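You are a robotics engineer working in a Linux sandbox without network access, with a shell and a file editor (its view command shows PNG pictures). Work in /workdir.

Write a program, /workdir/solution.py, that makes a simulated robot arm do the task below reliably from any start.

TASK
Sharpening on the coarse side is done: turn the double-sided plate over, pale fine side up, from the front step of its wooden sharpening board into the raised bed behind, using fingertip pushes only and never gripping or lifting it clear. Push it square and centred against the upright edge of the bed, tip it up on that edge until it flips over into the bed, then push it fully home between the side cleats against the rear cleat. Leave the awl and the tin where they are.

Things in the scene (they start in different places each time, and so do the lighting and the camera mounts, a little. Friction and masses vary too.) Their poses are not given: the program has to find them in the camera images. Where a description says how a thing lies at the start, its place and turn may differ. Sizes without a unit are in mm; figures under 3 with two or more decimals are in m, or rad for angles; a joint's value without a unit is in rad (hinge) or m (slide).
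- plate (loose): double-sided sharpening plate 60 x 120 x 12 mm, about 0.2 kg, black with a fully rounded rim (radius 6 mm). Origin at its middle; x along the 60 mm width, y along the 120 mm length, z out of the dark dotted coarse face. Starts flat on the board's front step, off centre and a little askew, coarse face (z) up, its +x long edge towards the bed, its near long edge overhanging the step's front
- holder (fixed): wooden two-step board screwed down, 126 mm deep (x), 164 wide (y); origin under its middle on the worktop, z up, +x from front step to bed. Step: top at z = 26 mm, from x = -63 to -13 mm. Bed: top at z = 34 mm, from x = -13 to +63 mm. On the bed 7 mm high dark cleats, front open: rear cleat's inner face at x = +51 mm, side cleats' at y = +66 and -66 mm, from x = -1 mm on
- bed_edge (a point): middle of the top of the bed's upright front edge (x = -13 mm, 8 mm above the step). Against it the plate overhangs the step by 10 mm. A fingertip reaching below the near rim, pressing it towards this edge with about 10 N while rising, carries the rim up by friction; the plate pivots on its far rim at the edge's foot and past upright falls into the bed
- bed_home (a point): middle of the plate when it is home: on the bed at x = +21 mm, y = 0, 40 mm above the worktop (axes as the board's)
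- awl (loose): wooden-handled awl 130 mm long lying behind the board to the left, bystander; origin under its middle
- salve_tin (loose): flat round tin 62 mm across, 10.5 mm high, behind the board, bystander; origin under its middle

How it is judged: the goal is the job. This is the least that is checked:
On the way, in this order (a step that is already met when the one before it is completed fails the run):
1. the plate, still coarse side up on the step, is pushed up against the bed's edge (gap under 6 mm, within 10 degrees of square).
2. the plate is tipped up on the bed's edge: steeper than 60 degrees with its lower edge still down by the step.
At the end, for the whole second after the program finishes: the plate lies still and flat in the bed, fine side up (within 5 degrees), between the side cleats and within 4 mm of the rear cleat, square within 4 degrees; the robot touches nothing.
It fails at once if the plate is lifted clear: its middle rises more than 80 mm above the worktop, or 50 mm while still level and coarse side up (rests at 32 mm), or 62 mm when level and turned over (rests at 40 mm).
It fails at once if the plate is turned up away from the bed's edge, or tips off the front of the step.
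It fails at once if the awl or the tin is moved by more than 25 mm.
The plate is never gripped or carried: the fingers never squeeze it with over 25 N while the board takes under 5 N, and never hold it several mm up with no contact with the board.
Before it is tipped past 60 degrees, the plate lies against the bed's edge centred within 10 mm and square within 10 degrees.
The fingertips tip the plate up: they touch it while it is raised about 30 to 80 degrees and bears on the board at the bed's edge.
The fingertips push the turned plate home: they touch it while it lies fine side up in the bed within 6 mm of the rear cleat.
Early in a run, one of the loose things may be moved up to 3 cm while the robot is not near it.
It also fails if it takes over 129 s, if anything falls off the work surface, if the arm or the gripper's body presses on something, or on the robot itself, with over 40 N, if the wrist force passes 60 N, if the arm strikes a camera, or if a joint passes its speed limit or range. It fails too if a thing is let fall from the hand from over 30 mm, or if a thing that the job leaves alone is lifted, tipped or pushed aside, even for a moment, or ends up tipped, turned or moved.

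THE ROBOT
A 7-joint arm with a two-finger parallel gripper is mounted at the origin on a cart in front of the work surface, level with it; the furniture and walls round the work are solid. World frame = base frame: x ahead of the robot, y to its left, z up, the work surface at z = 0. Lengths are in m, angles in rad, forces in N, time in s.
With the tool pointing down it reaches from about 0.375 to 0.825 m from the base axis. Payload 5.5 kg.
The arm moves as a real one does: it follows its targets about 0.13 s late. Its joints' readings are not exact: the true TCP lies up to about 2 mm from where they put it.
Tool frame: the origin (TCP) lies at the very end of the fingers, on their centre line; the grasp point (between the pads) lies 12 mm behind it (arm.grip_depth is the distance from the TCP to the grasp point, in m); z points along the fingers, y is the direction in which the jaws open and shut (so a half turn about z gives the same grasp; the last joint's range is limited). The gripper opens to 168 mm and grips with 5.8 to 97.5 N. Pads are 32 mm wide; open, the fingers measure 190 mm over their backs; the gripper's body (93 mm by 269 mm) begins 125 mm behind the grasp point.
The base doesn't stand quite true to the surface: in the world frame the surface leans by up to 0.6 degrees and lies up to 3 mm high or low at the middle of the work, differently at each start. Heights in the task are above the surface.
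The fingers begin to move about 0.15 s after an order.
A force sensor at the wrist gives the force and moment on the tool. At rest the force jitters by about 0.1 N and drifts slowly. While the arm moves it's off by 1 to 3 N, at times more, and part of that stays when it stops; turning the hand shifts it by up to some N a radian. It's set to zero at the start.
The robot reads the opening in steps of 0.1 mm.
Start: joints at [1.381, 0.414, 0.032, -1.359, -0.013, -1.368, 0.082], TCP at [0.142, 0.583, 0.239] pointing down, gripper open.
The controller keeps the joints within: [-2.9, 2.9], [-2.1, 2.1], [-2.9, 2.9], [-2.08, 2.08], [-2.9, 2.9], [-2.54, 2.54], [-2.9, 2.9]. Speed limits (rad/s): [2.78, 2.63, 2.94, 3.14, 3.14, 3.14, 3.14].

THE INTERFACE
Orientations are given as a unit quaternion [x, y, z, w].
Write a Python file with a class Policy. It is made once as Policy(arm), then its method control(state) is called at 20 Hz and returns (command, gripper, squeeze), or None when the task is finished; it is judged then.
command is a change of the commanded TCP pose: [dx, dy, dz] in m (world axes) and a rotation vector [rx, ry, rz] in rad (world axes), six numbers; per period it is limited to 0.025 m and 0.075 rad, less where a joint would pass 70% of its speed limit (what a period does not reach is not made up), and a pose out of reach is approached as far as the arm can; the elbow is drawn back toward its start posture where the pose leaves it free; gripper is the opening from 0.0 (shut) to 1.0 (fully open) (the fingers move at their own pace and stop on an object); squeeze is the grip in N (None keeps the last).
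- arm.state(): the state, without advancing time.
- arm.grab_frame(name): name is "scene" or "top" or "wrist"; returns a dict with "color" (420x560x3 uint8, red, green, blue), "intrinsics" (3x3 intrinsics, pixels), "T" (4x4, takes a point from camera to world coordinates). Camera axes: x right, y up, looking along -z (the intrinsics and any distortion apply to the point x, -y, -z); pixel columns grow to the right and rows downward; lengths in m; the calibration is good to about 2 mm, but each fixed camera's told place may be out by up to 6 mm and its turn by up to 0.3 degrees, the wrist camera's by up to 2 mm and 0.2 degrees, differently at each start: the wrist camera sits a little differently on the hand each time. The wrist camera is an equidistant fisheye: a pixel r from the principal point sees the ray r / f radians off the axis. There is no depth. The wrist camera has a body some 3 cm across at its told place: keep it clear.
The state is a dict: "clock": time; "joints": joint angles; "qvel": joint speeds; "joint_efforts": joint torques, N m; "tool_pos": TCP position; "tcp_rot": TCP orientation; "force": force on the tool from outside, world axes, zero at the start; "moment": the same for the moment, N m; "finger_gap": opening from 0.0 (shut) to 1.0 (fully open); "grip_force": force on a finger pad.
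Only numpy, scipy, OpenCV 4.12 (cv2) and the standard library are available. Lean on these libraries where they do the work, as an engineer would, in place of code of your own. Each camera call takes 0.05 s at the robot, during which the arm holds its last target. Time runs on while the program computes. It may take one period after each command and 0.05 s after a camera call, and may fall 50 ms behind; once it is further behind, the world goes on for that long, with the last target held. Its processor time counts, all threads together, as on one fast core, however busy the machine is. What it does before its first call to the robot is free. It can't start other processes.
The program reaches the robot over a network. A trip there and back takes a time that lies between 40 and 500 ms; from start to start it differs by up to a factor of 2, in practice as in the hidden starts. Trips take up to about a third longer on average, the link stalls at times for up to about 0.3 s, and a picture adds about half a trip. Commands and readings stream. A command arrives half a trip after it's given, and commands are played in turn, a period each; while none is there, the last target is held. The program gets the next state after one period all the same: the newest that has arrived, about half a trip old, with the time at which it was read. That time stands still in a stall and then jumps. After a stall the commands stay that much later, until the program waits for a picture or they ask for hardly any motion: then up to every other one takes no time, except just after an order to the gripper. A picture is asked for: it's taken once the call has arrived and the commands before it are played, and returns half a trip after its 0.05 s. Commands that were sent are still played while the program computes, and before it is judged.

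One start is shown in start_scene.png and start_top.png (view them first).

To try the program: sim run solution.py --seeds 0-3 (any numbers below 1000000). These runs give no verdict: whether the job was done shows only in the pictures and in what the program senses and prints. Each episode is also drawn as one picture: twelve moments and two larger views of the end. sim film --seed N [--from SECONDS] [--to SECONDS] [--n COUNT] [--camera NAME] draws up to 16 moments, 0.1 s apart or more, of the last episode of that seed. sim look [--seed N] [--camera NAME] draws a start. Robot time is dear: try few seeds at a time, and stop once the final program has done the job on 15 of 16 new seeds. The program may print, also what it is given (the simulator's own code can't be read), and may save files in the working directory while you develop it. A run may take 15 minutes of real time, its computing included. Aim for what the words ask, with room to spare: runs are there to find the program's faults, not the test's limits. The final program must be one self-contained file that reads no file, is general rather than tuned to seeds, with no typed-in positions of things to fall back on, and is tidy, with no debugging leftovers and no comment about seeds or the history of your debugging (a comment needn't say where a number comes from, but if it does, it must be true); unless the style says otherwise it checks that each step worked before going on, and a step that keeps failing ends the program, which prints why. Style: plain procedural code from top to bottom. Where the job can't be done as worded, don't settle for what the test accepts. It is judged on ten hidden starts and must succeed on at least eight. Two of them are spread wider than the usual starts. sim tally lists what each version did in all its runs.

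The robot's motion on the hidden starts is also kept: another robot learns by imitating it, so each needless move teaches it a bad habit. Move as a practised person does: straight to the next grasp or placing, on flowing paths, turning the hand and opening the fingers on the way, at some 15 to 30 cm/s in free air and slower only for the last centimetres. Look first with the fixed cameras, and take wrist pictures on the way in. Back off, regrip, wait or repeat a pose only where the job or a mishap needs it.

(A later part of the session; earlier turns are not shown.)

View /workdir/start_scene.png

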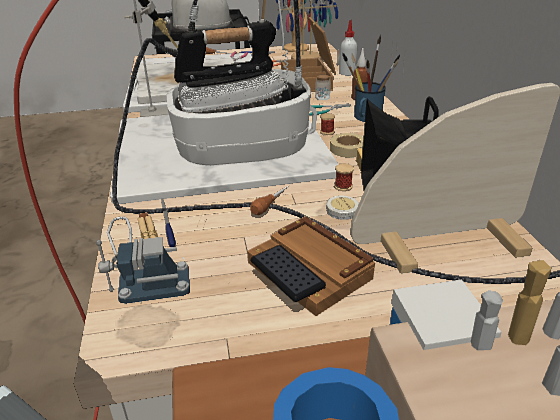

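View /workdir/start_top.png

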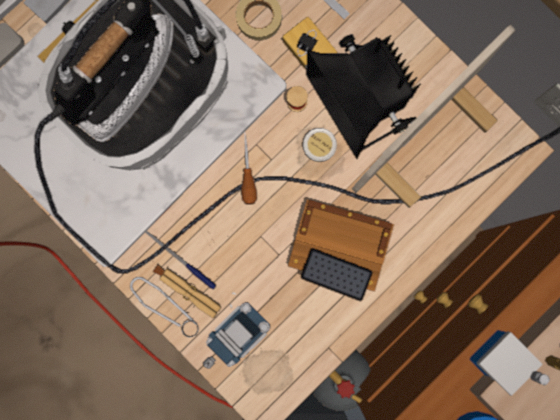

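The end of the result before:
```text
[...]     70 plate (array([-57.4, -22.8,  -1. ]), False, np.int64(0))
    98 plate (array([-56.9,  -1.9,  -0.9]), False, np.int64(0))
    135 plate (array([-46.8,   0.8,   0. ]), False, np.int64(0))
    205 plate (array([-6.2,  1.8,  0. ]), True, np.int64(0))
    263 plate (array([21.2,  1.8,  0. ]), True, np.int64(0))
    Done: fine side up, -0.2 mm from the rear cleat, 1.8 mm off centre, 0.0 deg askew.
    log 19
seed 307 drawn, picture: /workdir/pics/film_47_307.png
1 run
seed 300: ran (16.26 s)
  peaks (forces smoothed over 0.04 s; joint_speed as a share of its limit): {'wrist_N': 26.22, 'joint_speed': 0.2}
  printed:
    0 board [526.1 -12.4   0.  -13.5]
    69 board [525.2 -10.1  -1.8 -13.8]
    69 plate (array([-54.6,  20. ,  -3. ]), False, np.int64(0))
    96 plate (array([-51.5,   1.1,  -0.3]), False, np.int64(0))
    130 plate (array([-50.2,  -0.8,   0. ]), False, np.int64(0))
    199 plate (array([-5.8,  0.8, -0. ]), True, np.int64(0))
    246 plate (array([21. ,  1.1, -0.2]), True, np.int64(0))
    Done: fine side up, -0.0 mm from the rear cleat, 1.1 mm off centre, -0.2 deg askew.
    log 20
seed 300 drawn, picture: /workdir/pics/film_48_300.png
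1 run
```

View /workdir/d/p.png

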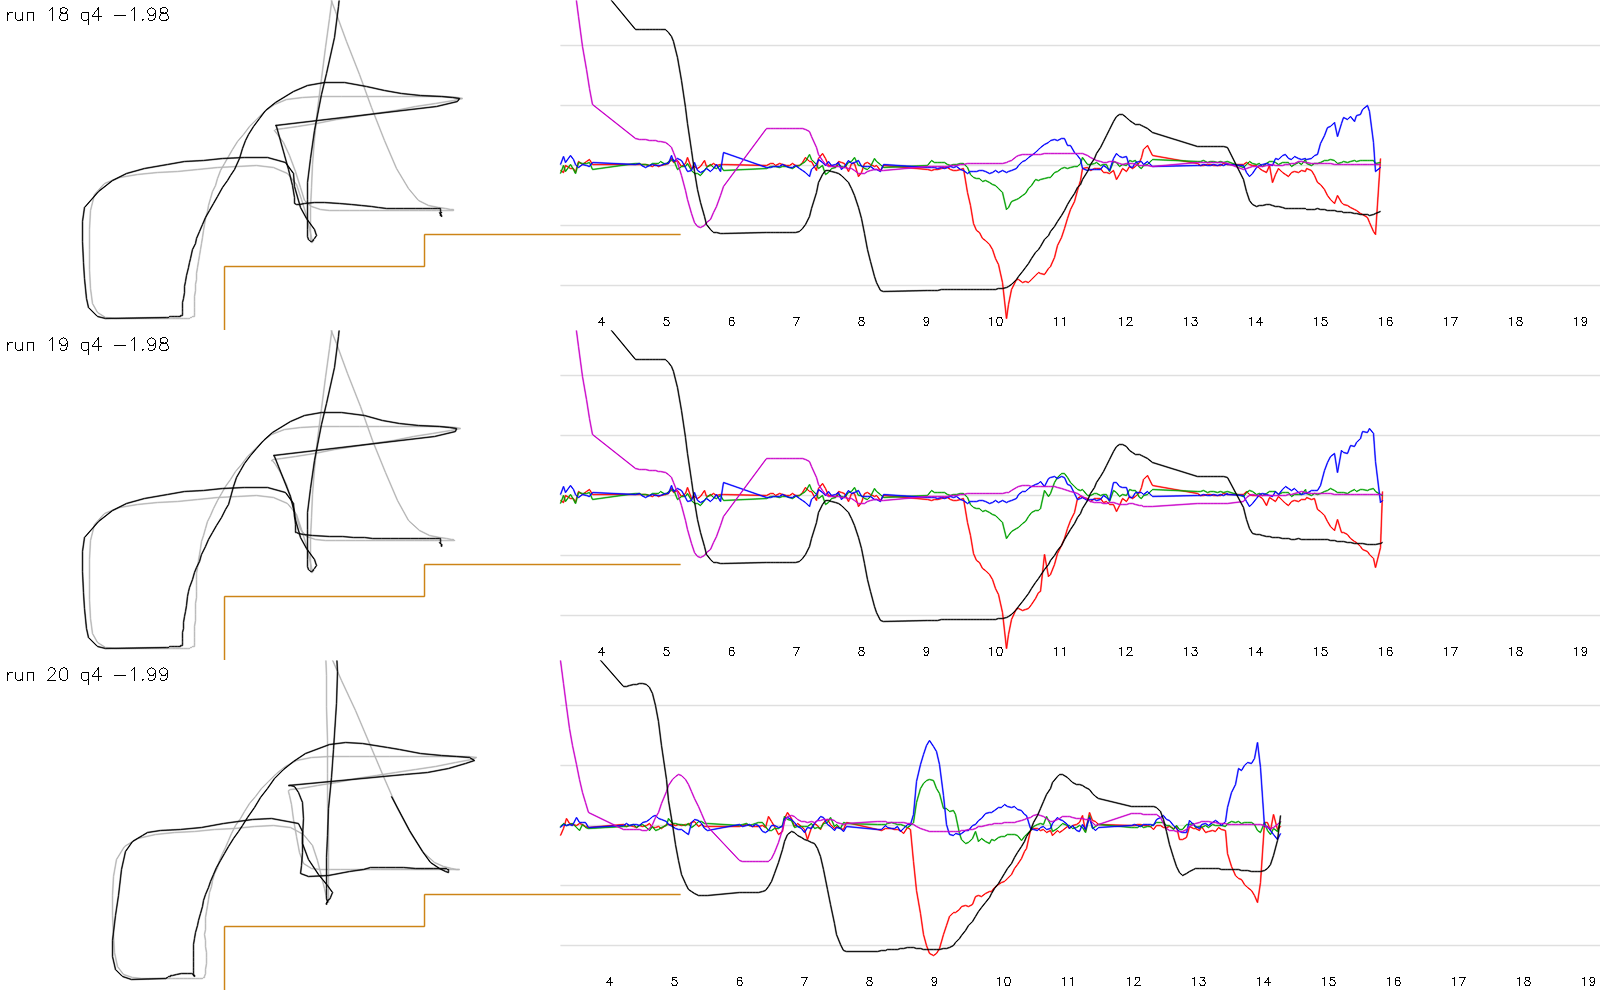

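```bash
cd /workdir; sim run solution.py --seeds 400-407 | grep -v -e printed:
```

```text
seed 400: ran (16.38 s, 0.06 s of it while the program computed)
  peaks (forces smoothed over 0.04 s; joint_speed as a share of its limit): {'wrist_N': 11.66, 'joint_speed': 0.2}
    Done: fine side up, 0.2 mm from the rear cleat, 0.8 mm off centre, 0.0 deg askew.
seed 401: ran (17.24 s, 0.06 s of it while the program computed)
  peaks (forces smoothed over 0.04 s; joint_speed as a share of its limit): {'wrist_N': 21.97, 'joint_speed': 0.19}
    Done: fine side up, -0.2 mm from the rear cleat, -0.8 mm off centre, 0.0 deg askew.
seed 402: ran (16.74 s, 0.06 s of it while the program computed)
  peaks (forces smoothed over 0.04 s; joint_speed as a share of its limit): {'wrist_N': 16.28, 'joint_speed': 0.2}
    Done: fine side up, -0.2 mm from the rear cleat, 1.2 mm off centre, -0.0 deg askew.
seed 403: ran (16.46 s)
  peaks (forces smoothed over 0.04 s; joint_speed as a share of its limit): {'wrist_N': 13.87, 'joint_speed': 0.2}
    Done: fine side up, -0.2 mm from the rear cleat, 0.8 mm off centre, -0.0 deg askew.
seed 404: ran (17.76 s)
  peaks (forces smoothed over 0.04 s; joint_speed as a share of its limit): {'wrist_N': 24.12, 'joint_speed': 0.19}
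    Done: fine side up, 0.2 mm from the rear cleat, 2.0 mm off centre, -0.0 deg askew.
seed 405: ran (14.97 s)
  peaks (forces smoothed over 0.04 s; joint_speed as a share of its limit): {'wrist_N': 16.49, 'joint_speed': 0.19}
    Done: fine side up, 0.5 mm from the rear cleat, -1.2 mm off centre, -0.3 deg askew.
seed 406: ran (16.17 s)
  peaks (forces smoothed over 0.04 s; joint_speed as a share of its limit): {'wrist_N': 17.96, 'joint_speed': 0.19}
    Done: fine side up, 0.2 mm from the rear cleat, -1.8 mm off centre, -0.0 deg askew.
seed 407: ran (17.02 s)
  peaks (forces smoothed over 0.04 s; joint_speed as a share of its limit): {'wrist_N': 13.02, 'joint_speed': 0.21}
    Done: fine side up, -0.0 mm from the rear cleat, 0.2 mm off centre, -0.2 deg askew.
seed 400 drawn, picture: /workdir/pics/film_56_400.png
seed 401 drawn, picture: /workdir/pics/film_56_401.png
seed 402 drawn, picture: /workdir/pics/film_56_402.png
seed 403 drawn, picture: /workdir/pics/film_56_403.png
seed 404 drawn, picture: /workdir/pics/film_56_404.png
seed 405 drawn, picture: /workdir/pics/film_56_405.png
seed 406 drawn, picture: /workdir/pics/film_56_406.png
seed 407 drawn, picture: /workdir/pics/film_56_407.png
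8 run
```

```bash
cd /workdir; sim run solution.py --seeds 408-415 | grep -v -e printed: -e drawn; sim tally; python3 - <<'E'
import cv2,glob,numpy as np
I=[cv2.resize(cv2.imread(sorted(glob.glob(f'pics/film_*_{s}.png'))[-1])[675:,:600],(400,300)) for s in range(400,416)]
cv2.imwrite('d/m.png',np.vstack([np.hstack(I[i:i+4]) for i in range(0,16,4)]))
E
```

View /workdir/d/m.png

```text
seed 408: ran (16.51 s, 0.06 s of it while the program computed)
  peaks (forces smoothed over 0.04 s; joint_speed as a share of its limit): {'wrist_N': 25.21, 'joint_speed': 0.2}
    Done: fine side up, -0.2 mm from the rear cleat, 0.2 mm off centre, 0.0 deg askew.
seed 409: ran (16.82 s, 0.06 s of it while the program computed)
  peaks (forces smoothed over 0.04 s; joint_speed as a share of its limit): {'wrist_N': 21.54, 'joint_speed': 0.19}
    Done: fine side up, -0.1 mm from the rear cleat, 0.2 mm off centre, -0.1 deg askew.
seed 410: ran (16.54 s)
  peaks (forces smoothed over 0.04 s; joint_speed as a share of its limit): {'wrist_N': 19.28, 'joint_speed': 0.19}
    Done: fine side up, -0.0 mm from the rear cleat, 0.8 mm off centre, -0.0 deg askew.
seed 411: ran (19.5 s, 0.05 s of it while the program computed)
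  peaks (forces smoothed over 0.04 s; joint_speed as a share of its limit): {'wrist_N': 24.55, 'joint_speed': 0.2}
    Stopped: the plate does not come up against the bed's edge
seed 412: ran (16.57 s)
  peaks (forces smoothed over 0.04 s; joint_speed as a share of its limit): {'wrist_N': 16.31, 'joint_speed': 0.19}
    Done: fine side up, 0.0 mm from the rear cleat, 0.3 mm off centre, -0.3 deg askew.
seed 413: ran (17.12 s)
  peaks (forces smoothed over 0.04 s; joint_speed as a share of its limit): {'wrist_N': 13.63, 'joint_speed': 0.21}
    Done: fine side up, -0.0 mm from the rear cleat, -1.8 mm off centre, -0.3 deg askew.
seed 414: ran (18.39 s)
  peaks (forces smoothed over 0.04 s; joint_speed as a share of its limit): {'wrist_N': 15.72, 'joint_speed': 0.21}
    Done: fine side up, -0.0 mm from the rear cleat, -1.8 mm off centre, -0.2 deg askew.
seed 415: ran (17.57 s, 0.06 s of it while the program computed)
  peaks (forces smoothed over 0.04 s; joint_speed as a share of its limit): {'wrist_N': 12.36, 'joint_speed': 0.21}
    Done: fine side up, 0.1 mm from the rear cleat, -1.8 mm off centre, -0.1 deg askew.
8 run
versions 1-3: 4 runs
version 4, dev.py: 3 runs, on seeds 1-3; peak wrist force 30 N, highest fall 3 mm, largest shift of a thing to be left alone 0 mm
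version 5, dev.py: 4 runs, on seeds 4-7; peak wrist force 22 N, highest fall 3 mm, largest shift of a thing to be left alone 0 mm
version 6, devf.py: 1 runs, on seeds 9; peak wrist force 17 N, highest fall 3 mm, largest shift of a thing to be left alone 0 mm
version 7, solution.py: 8 runs, on seeds 100-107; peak wrist force 49 N, highest fall 3 mm, largest shift of a thing to be left alone 0 mm
version 8, dev.py: 3 runs, on seeds 101,103,106; peak wrist force 49 N, highest fall 3 mm, largest shift of a thing to be left alone 0 mm
version 9, dev.py: 4 runs, on seeds 7,101,103,203; peak wrist force 45 N, highest fall 3 mm, largest shift of a thing to be left alone 0 mm
version 10, solution.py: 8 runs, on seeds 200-207; peak wrist force 45 N, highest fall 3 mm, largest shift of a thing to be left alone 0 mm
version 11, dev.py: 2 runs, on seeds 6,203; peak wrist force 19 N, highest fall 3 mm, largest shift of a thing to be left alone 0 mm
version 12, solution.py: 8 runs, on seeds 300-307; peak wrist force 26 N, highest fall 3 mm, largest shift of a thing to be left alone 0 mm
version 13, dev.py: 1 runs, on seeds 307; peak wrist force 24 N, highest fall 3 mm, largest shift of a thing to be left alone 0 mm
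version 14, dev.py: 2 runs, on seeds 300,307; peak wrist force 26 N, highest fall 3 mm, largest shift of a thing to be left alone 0 mm
version 15, solution.py as it stands: 16 runs, on seeds 400-415; peak wrist force 25 N, highest fall 3 mm, largest shift of a thing to be left alone 1 mm
```

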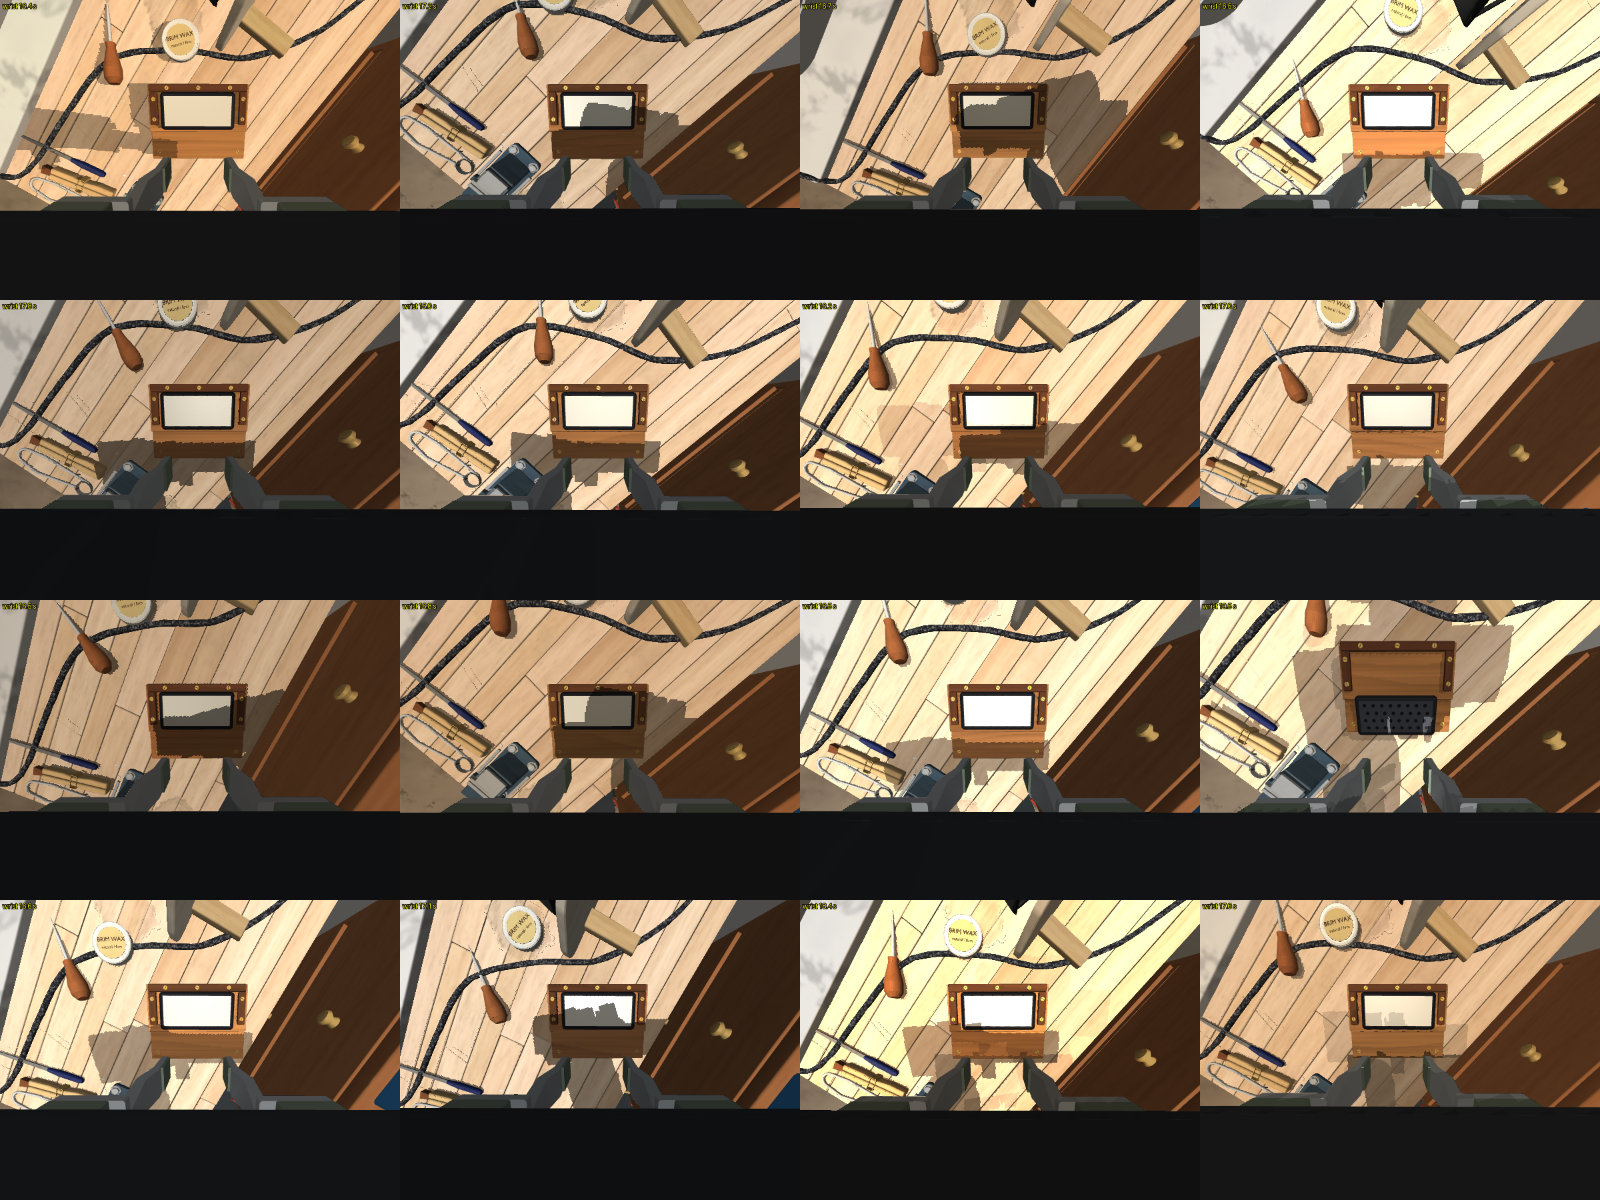

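```bash
cd /workdir; ls pics/film_*_411.png; sim film --seed 411 --from 8.5 --to 13.5 --n 16 --camera wrist; sim film --seed 411 --from 13.5 --to 18.5 --n 16 --camera wrist
```

```text
pics/film_64_411.png
picture: /workdir/pics/part_3_411.png
picture: /workdir/pics/part_4_411.png
```

View /workdir/pics/part_3_411.png

View /workdir/pics/part_4_411.png

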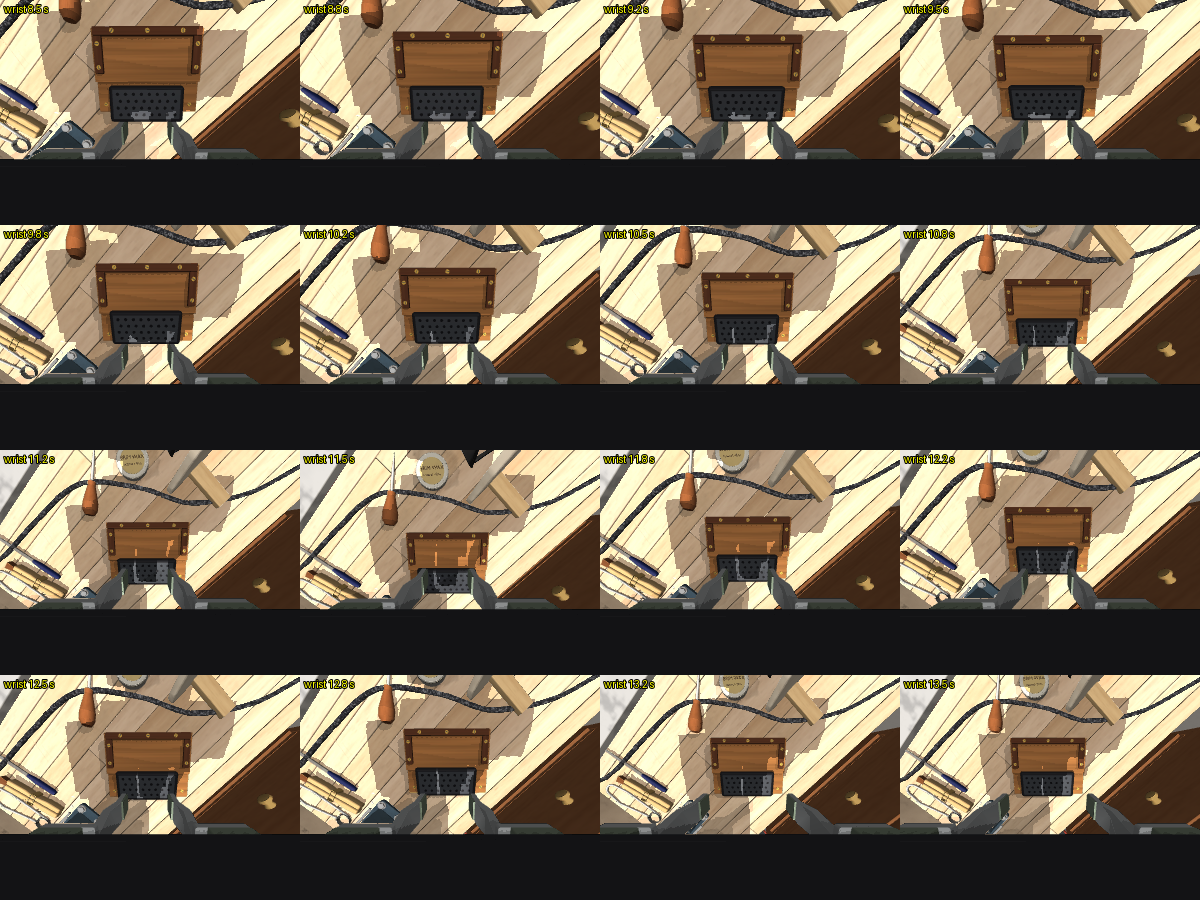

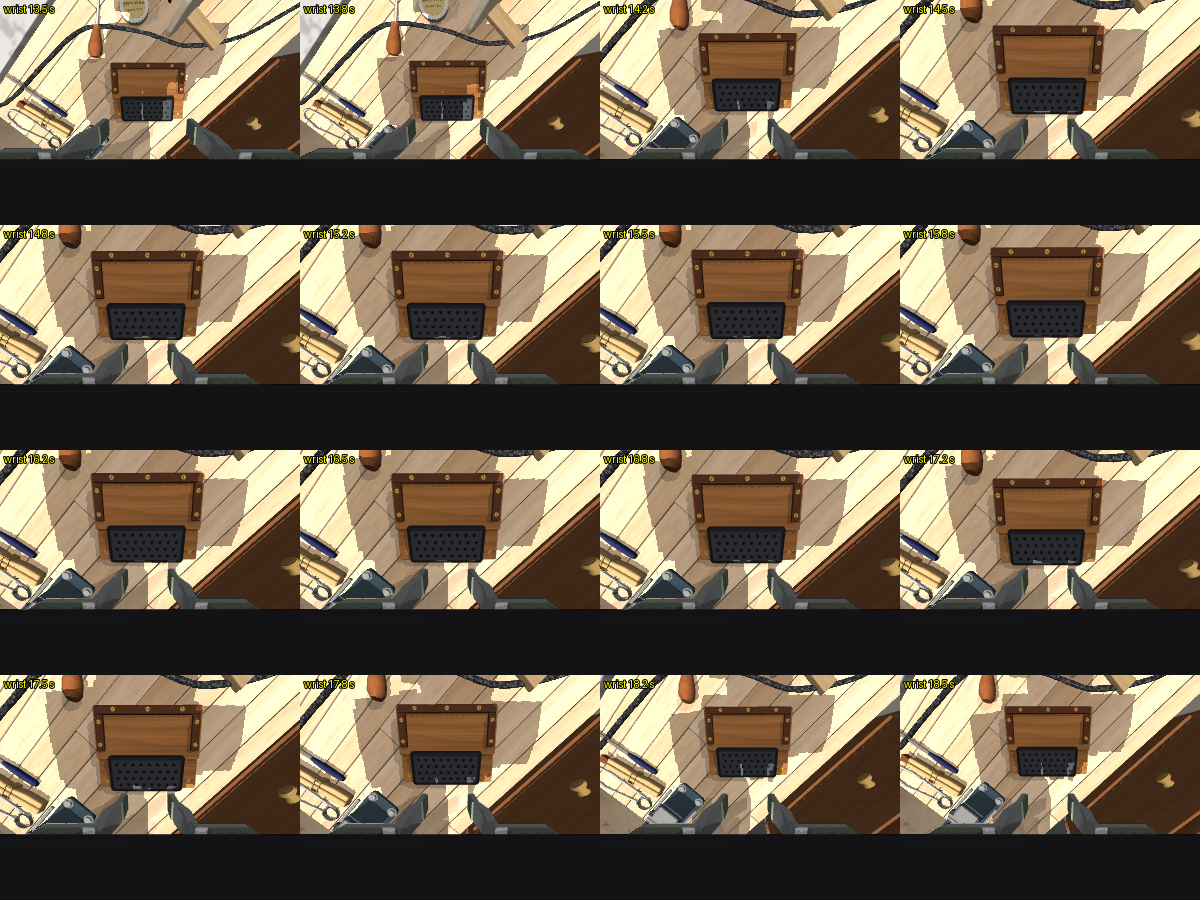

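```bash
cd /workdir; sim film --seed 411 --from 9.0 --to 10.5 --n 16 --camera wrist; rm -f dev.py devf.py v1.py v4.py edit.py; grep -n -i -e seed -e dbg -e open\( solution.py; sim tally | tail -1
```

View /workdir/pics/film_64_411.png

View /workdir/pics/part_5_411.png

```text
picture: /workdir/pics/part_5_411.png
version 15, solution.py as it stands: 16 runs, on seeds 400-415; peak wrist force 25 N, highest fall 3 mm, largest shift of a thing to be left alone 1 mm
```

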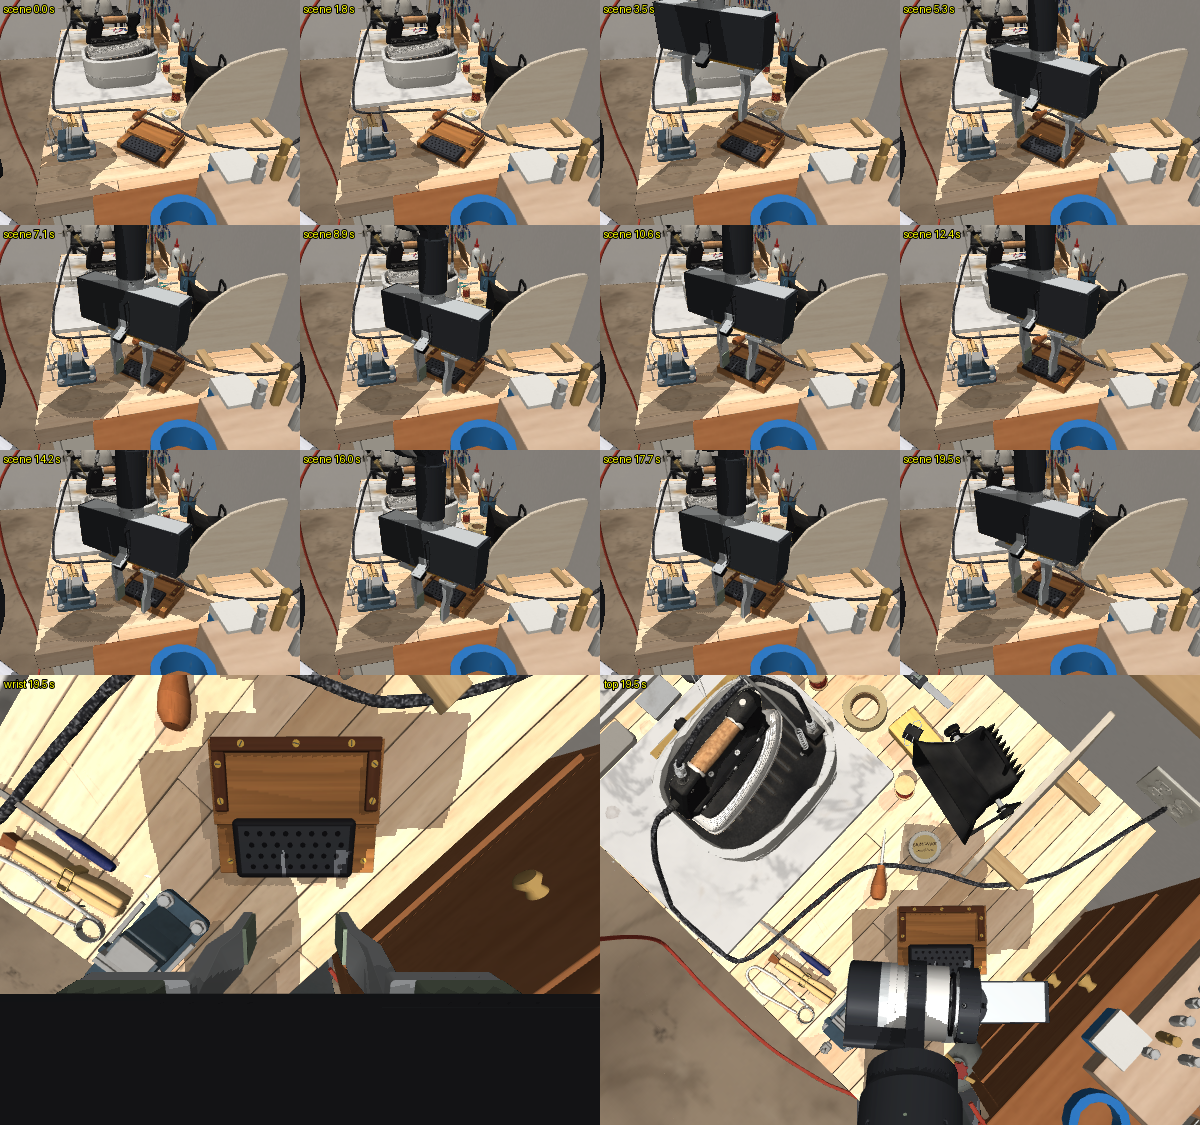

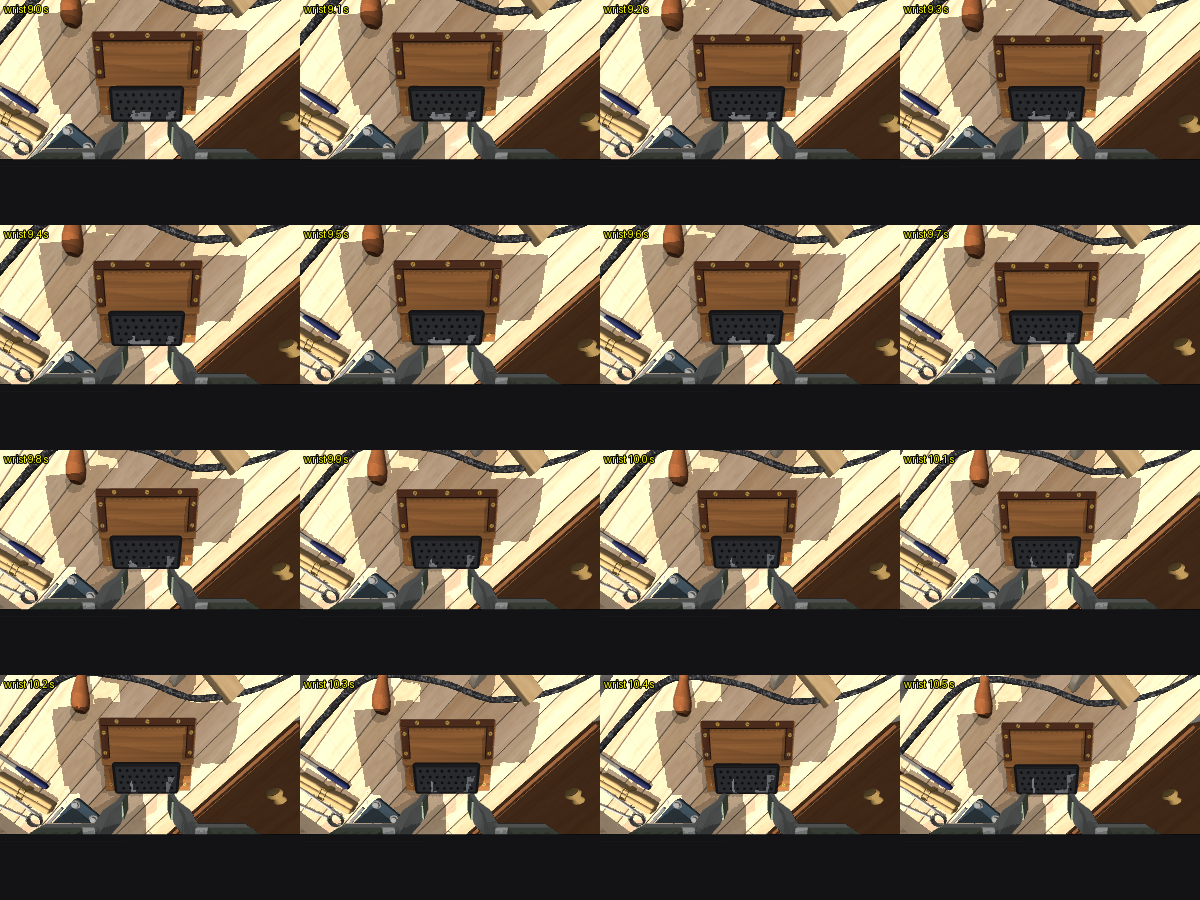

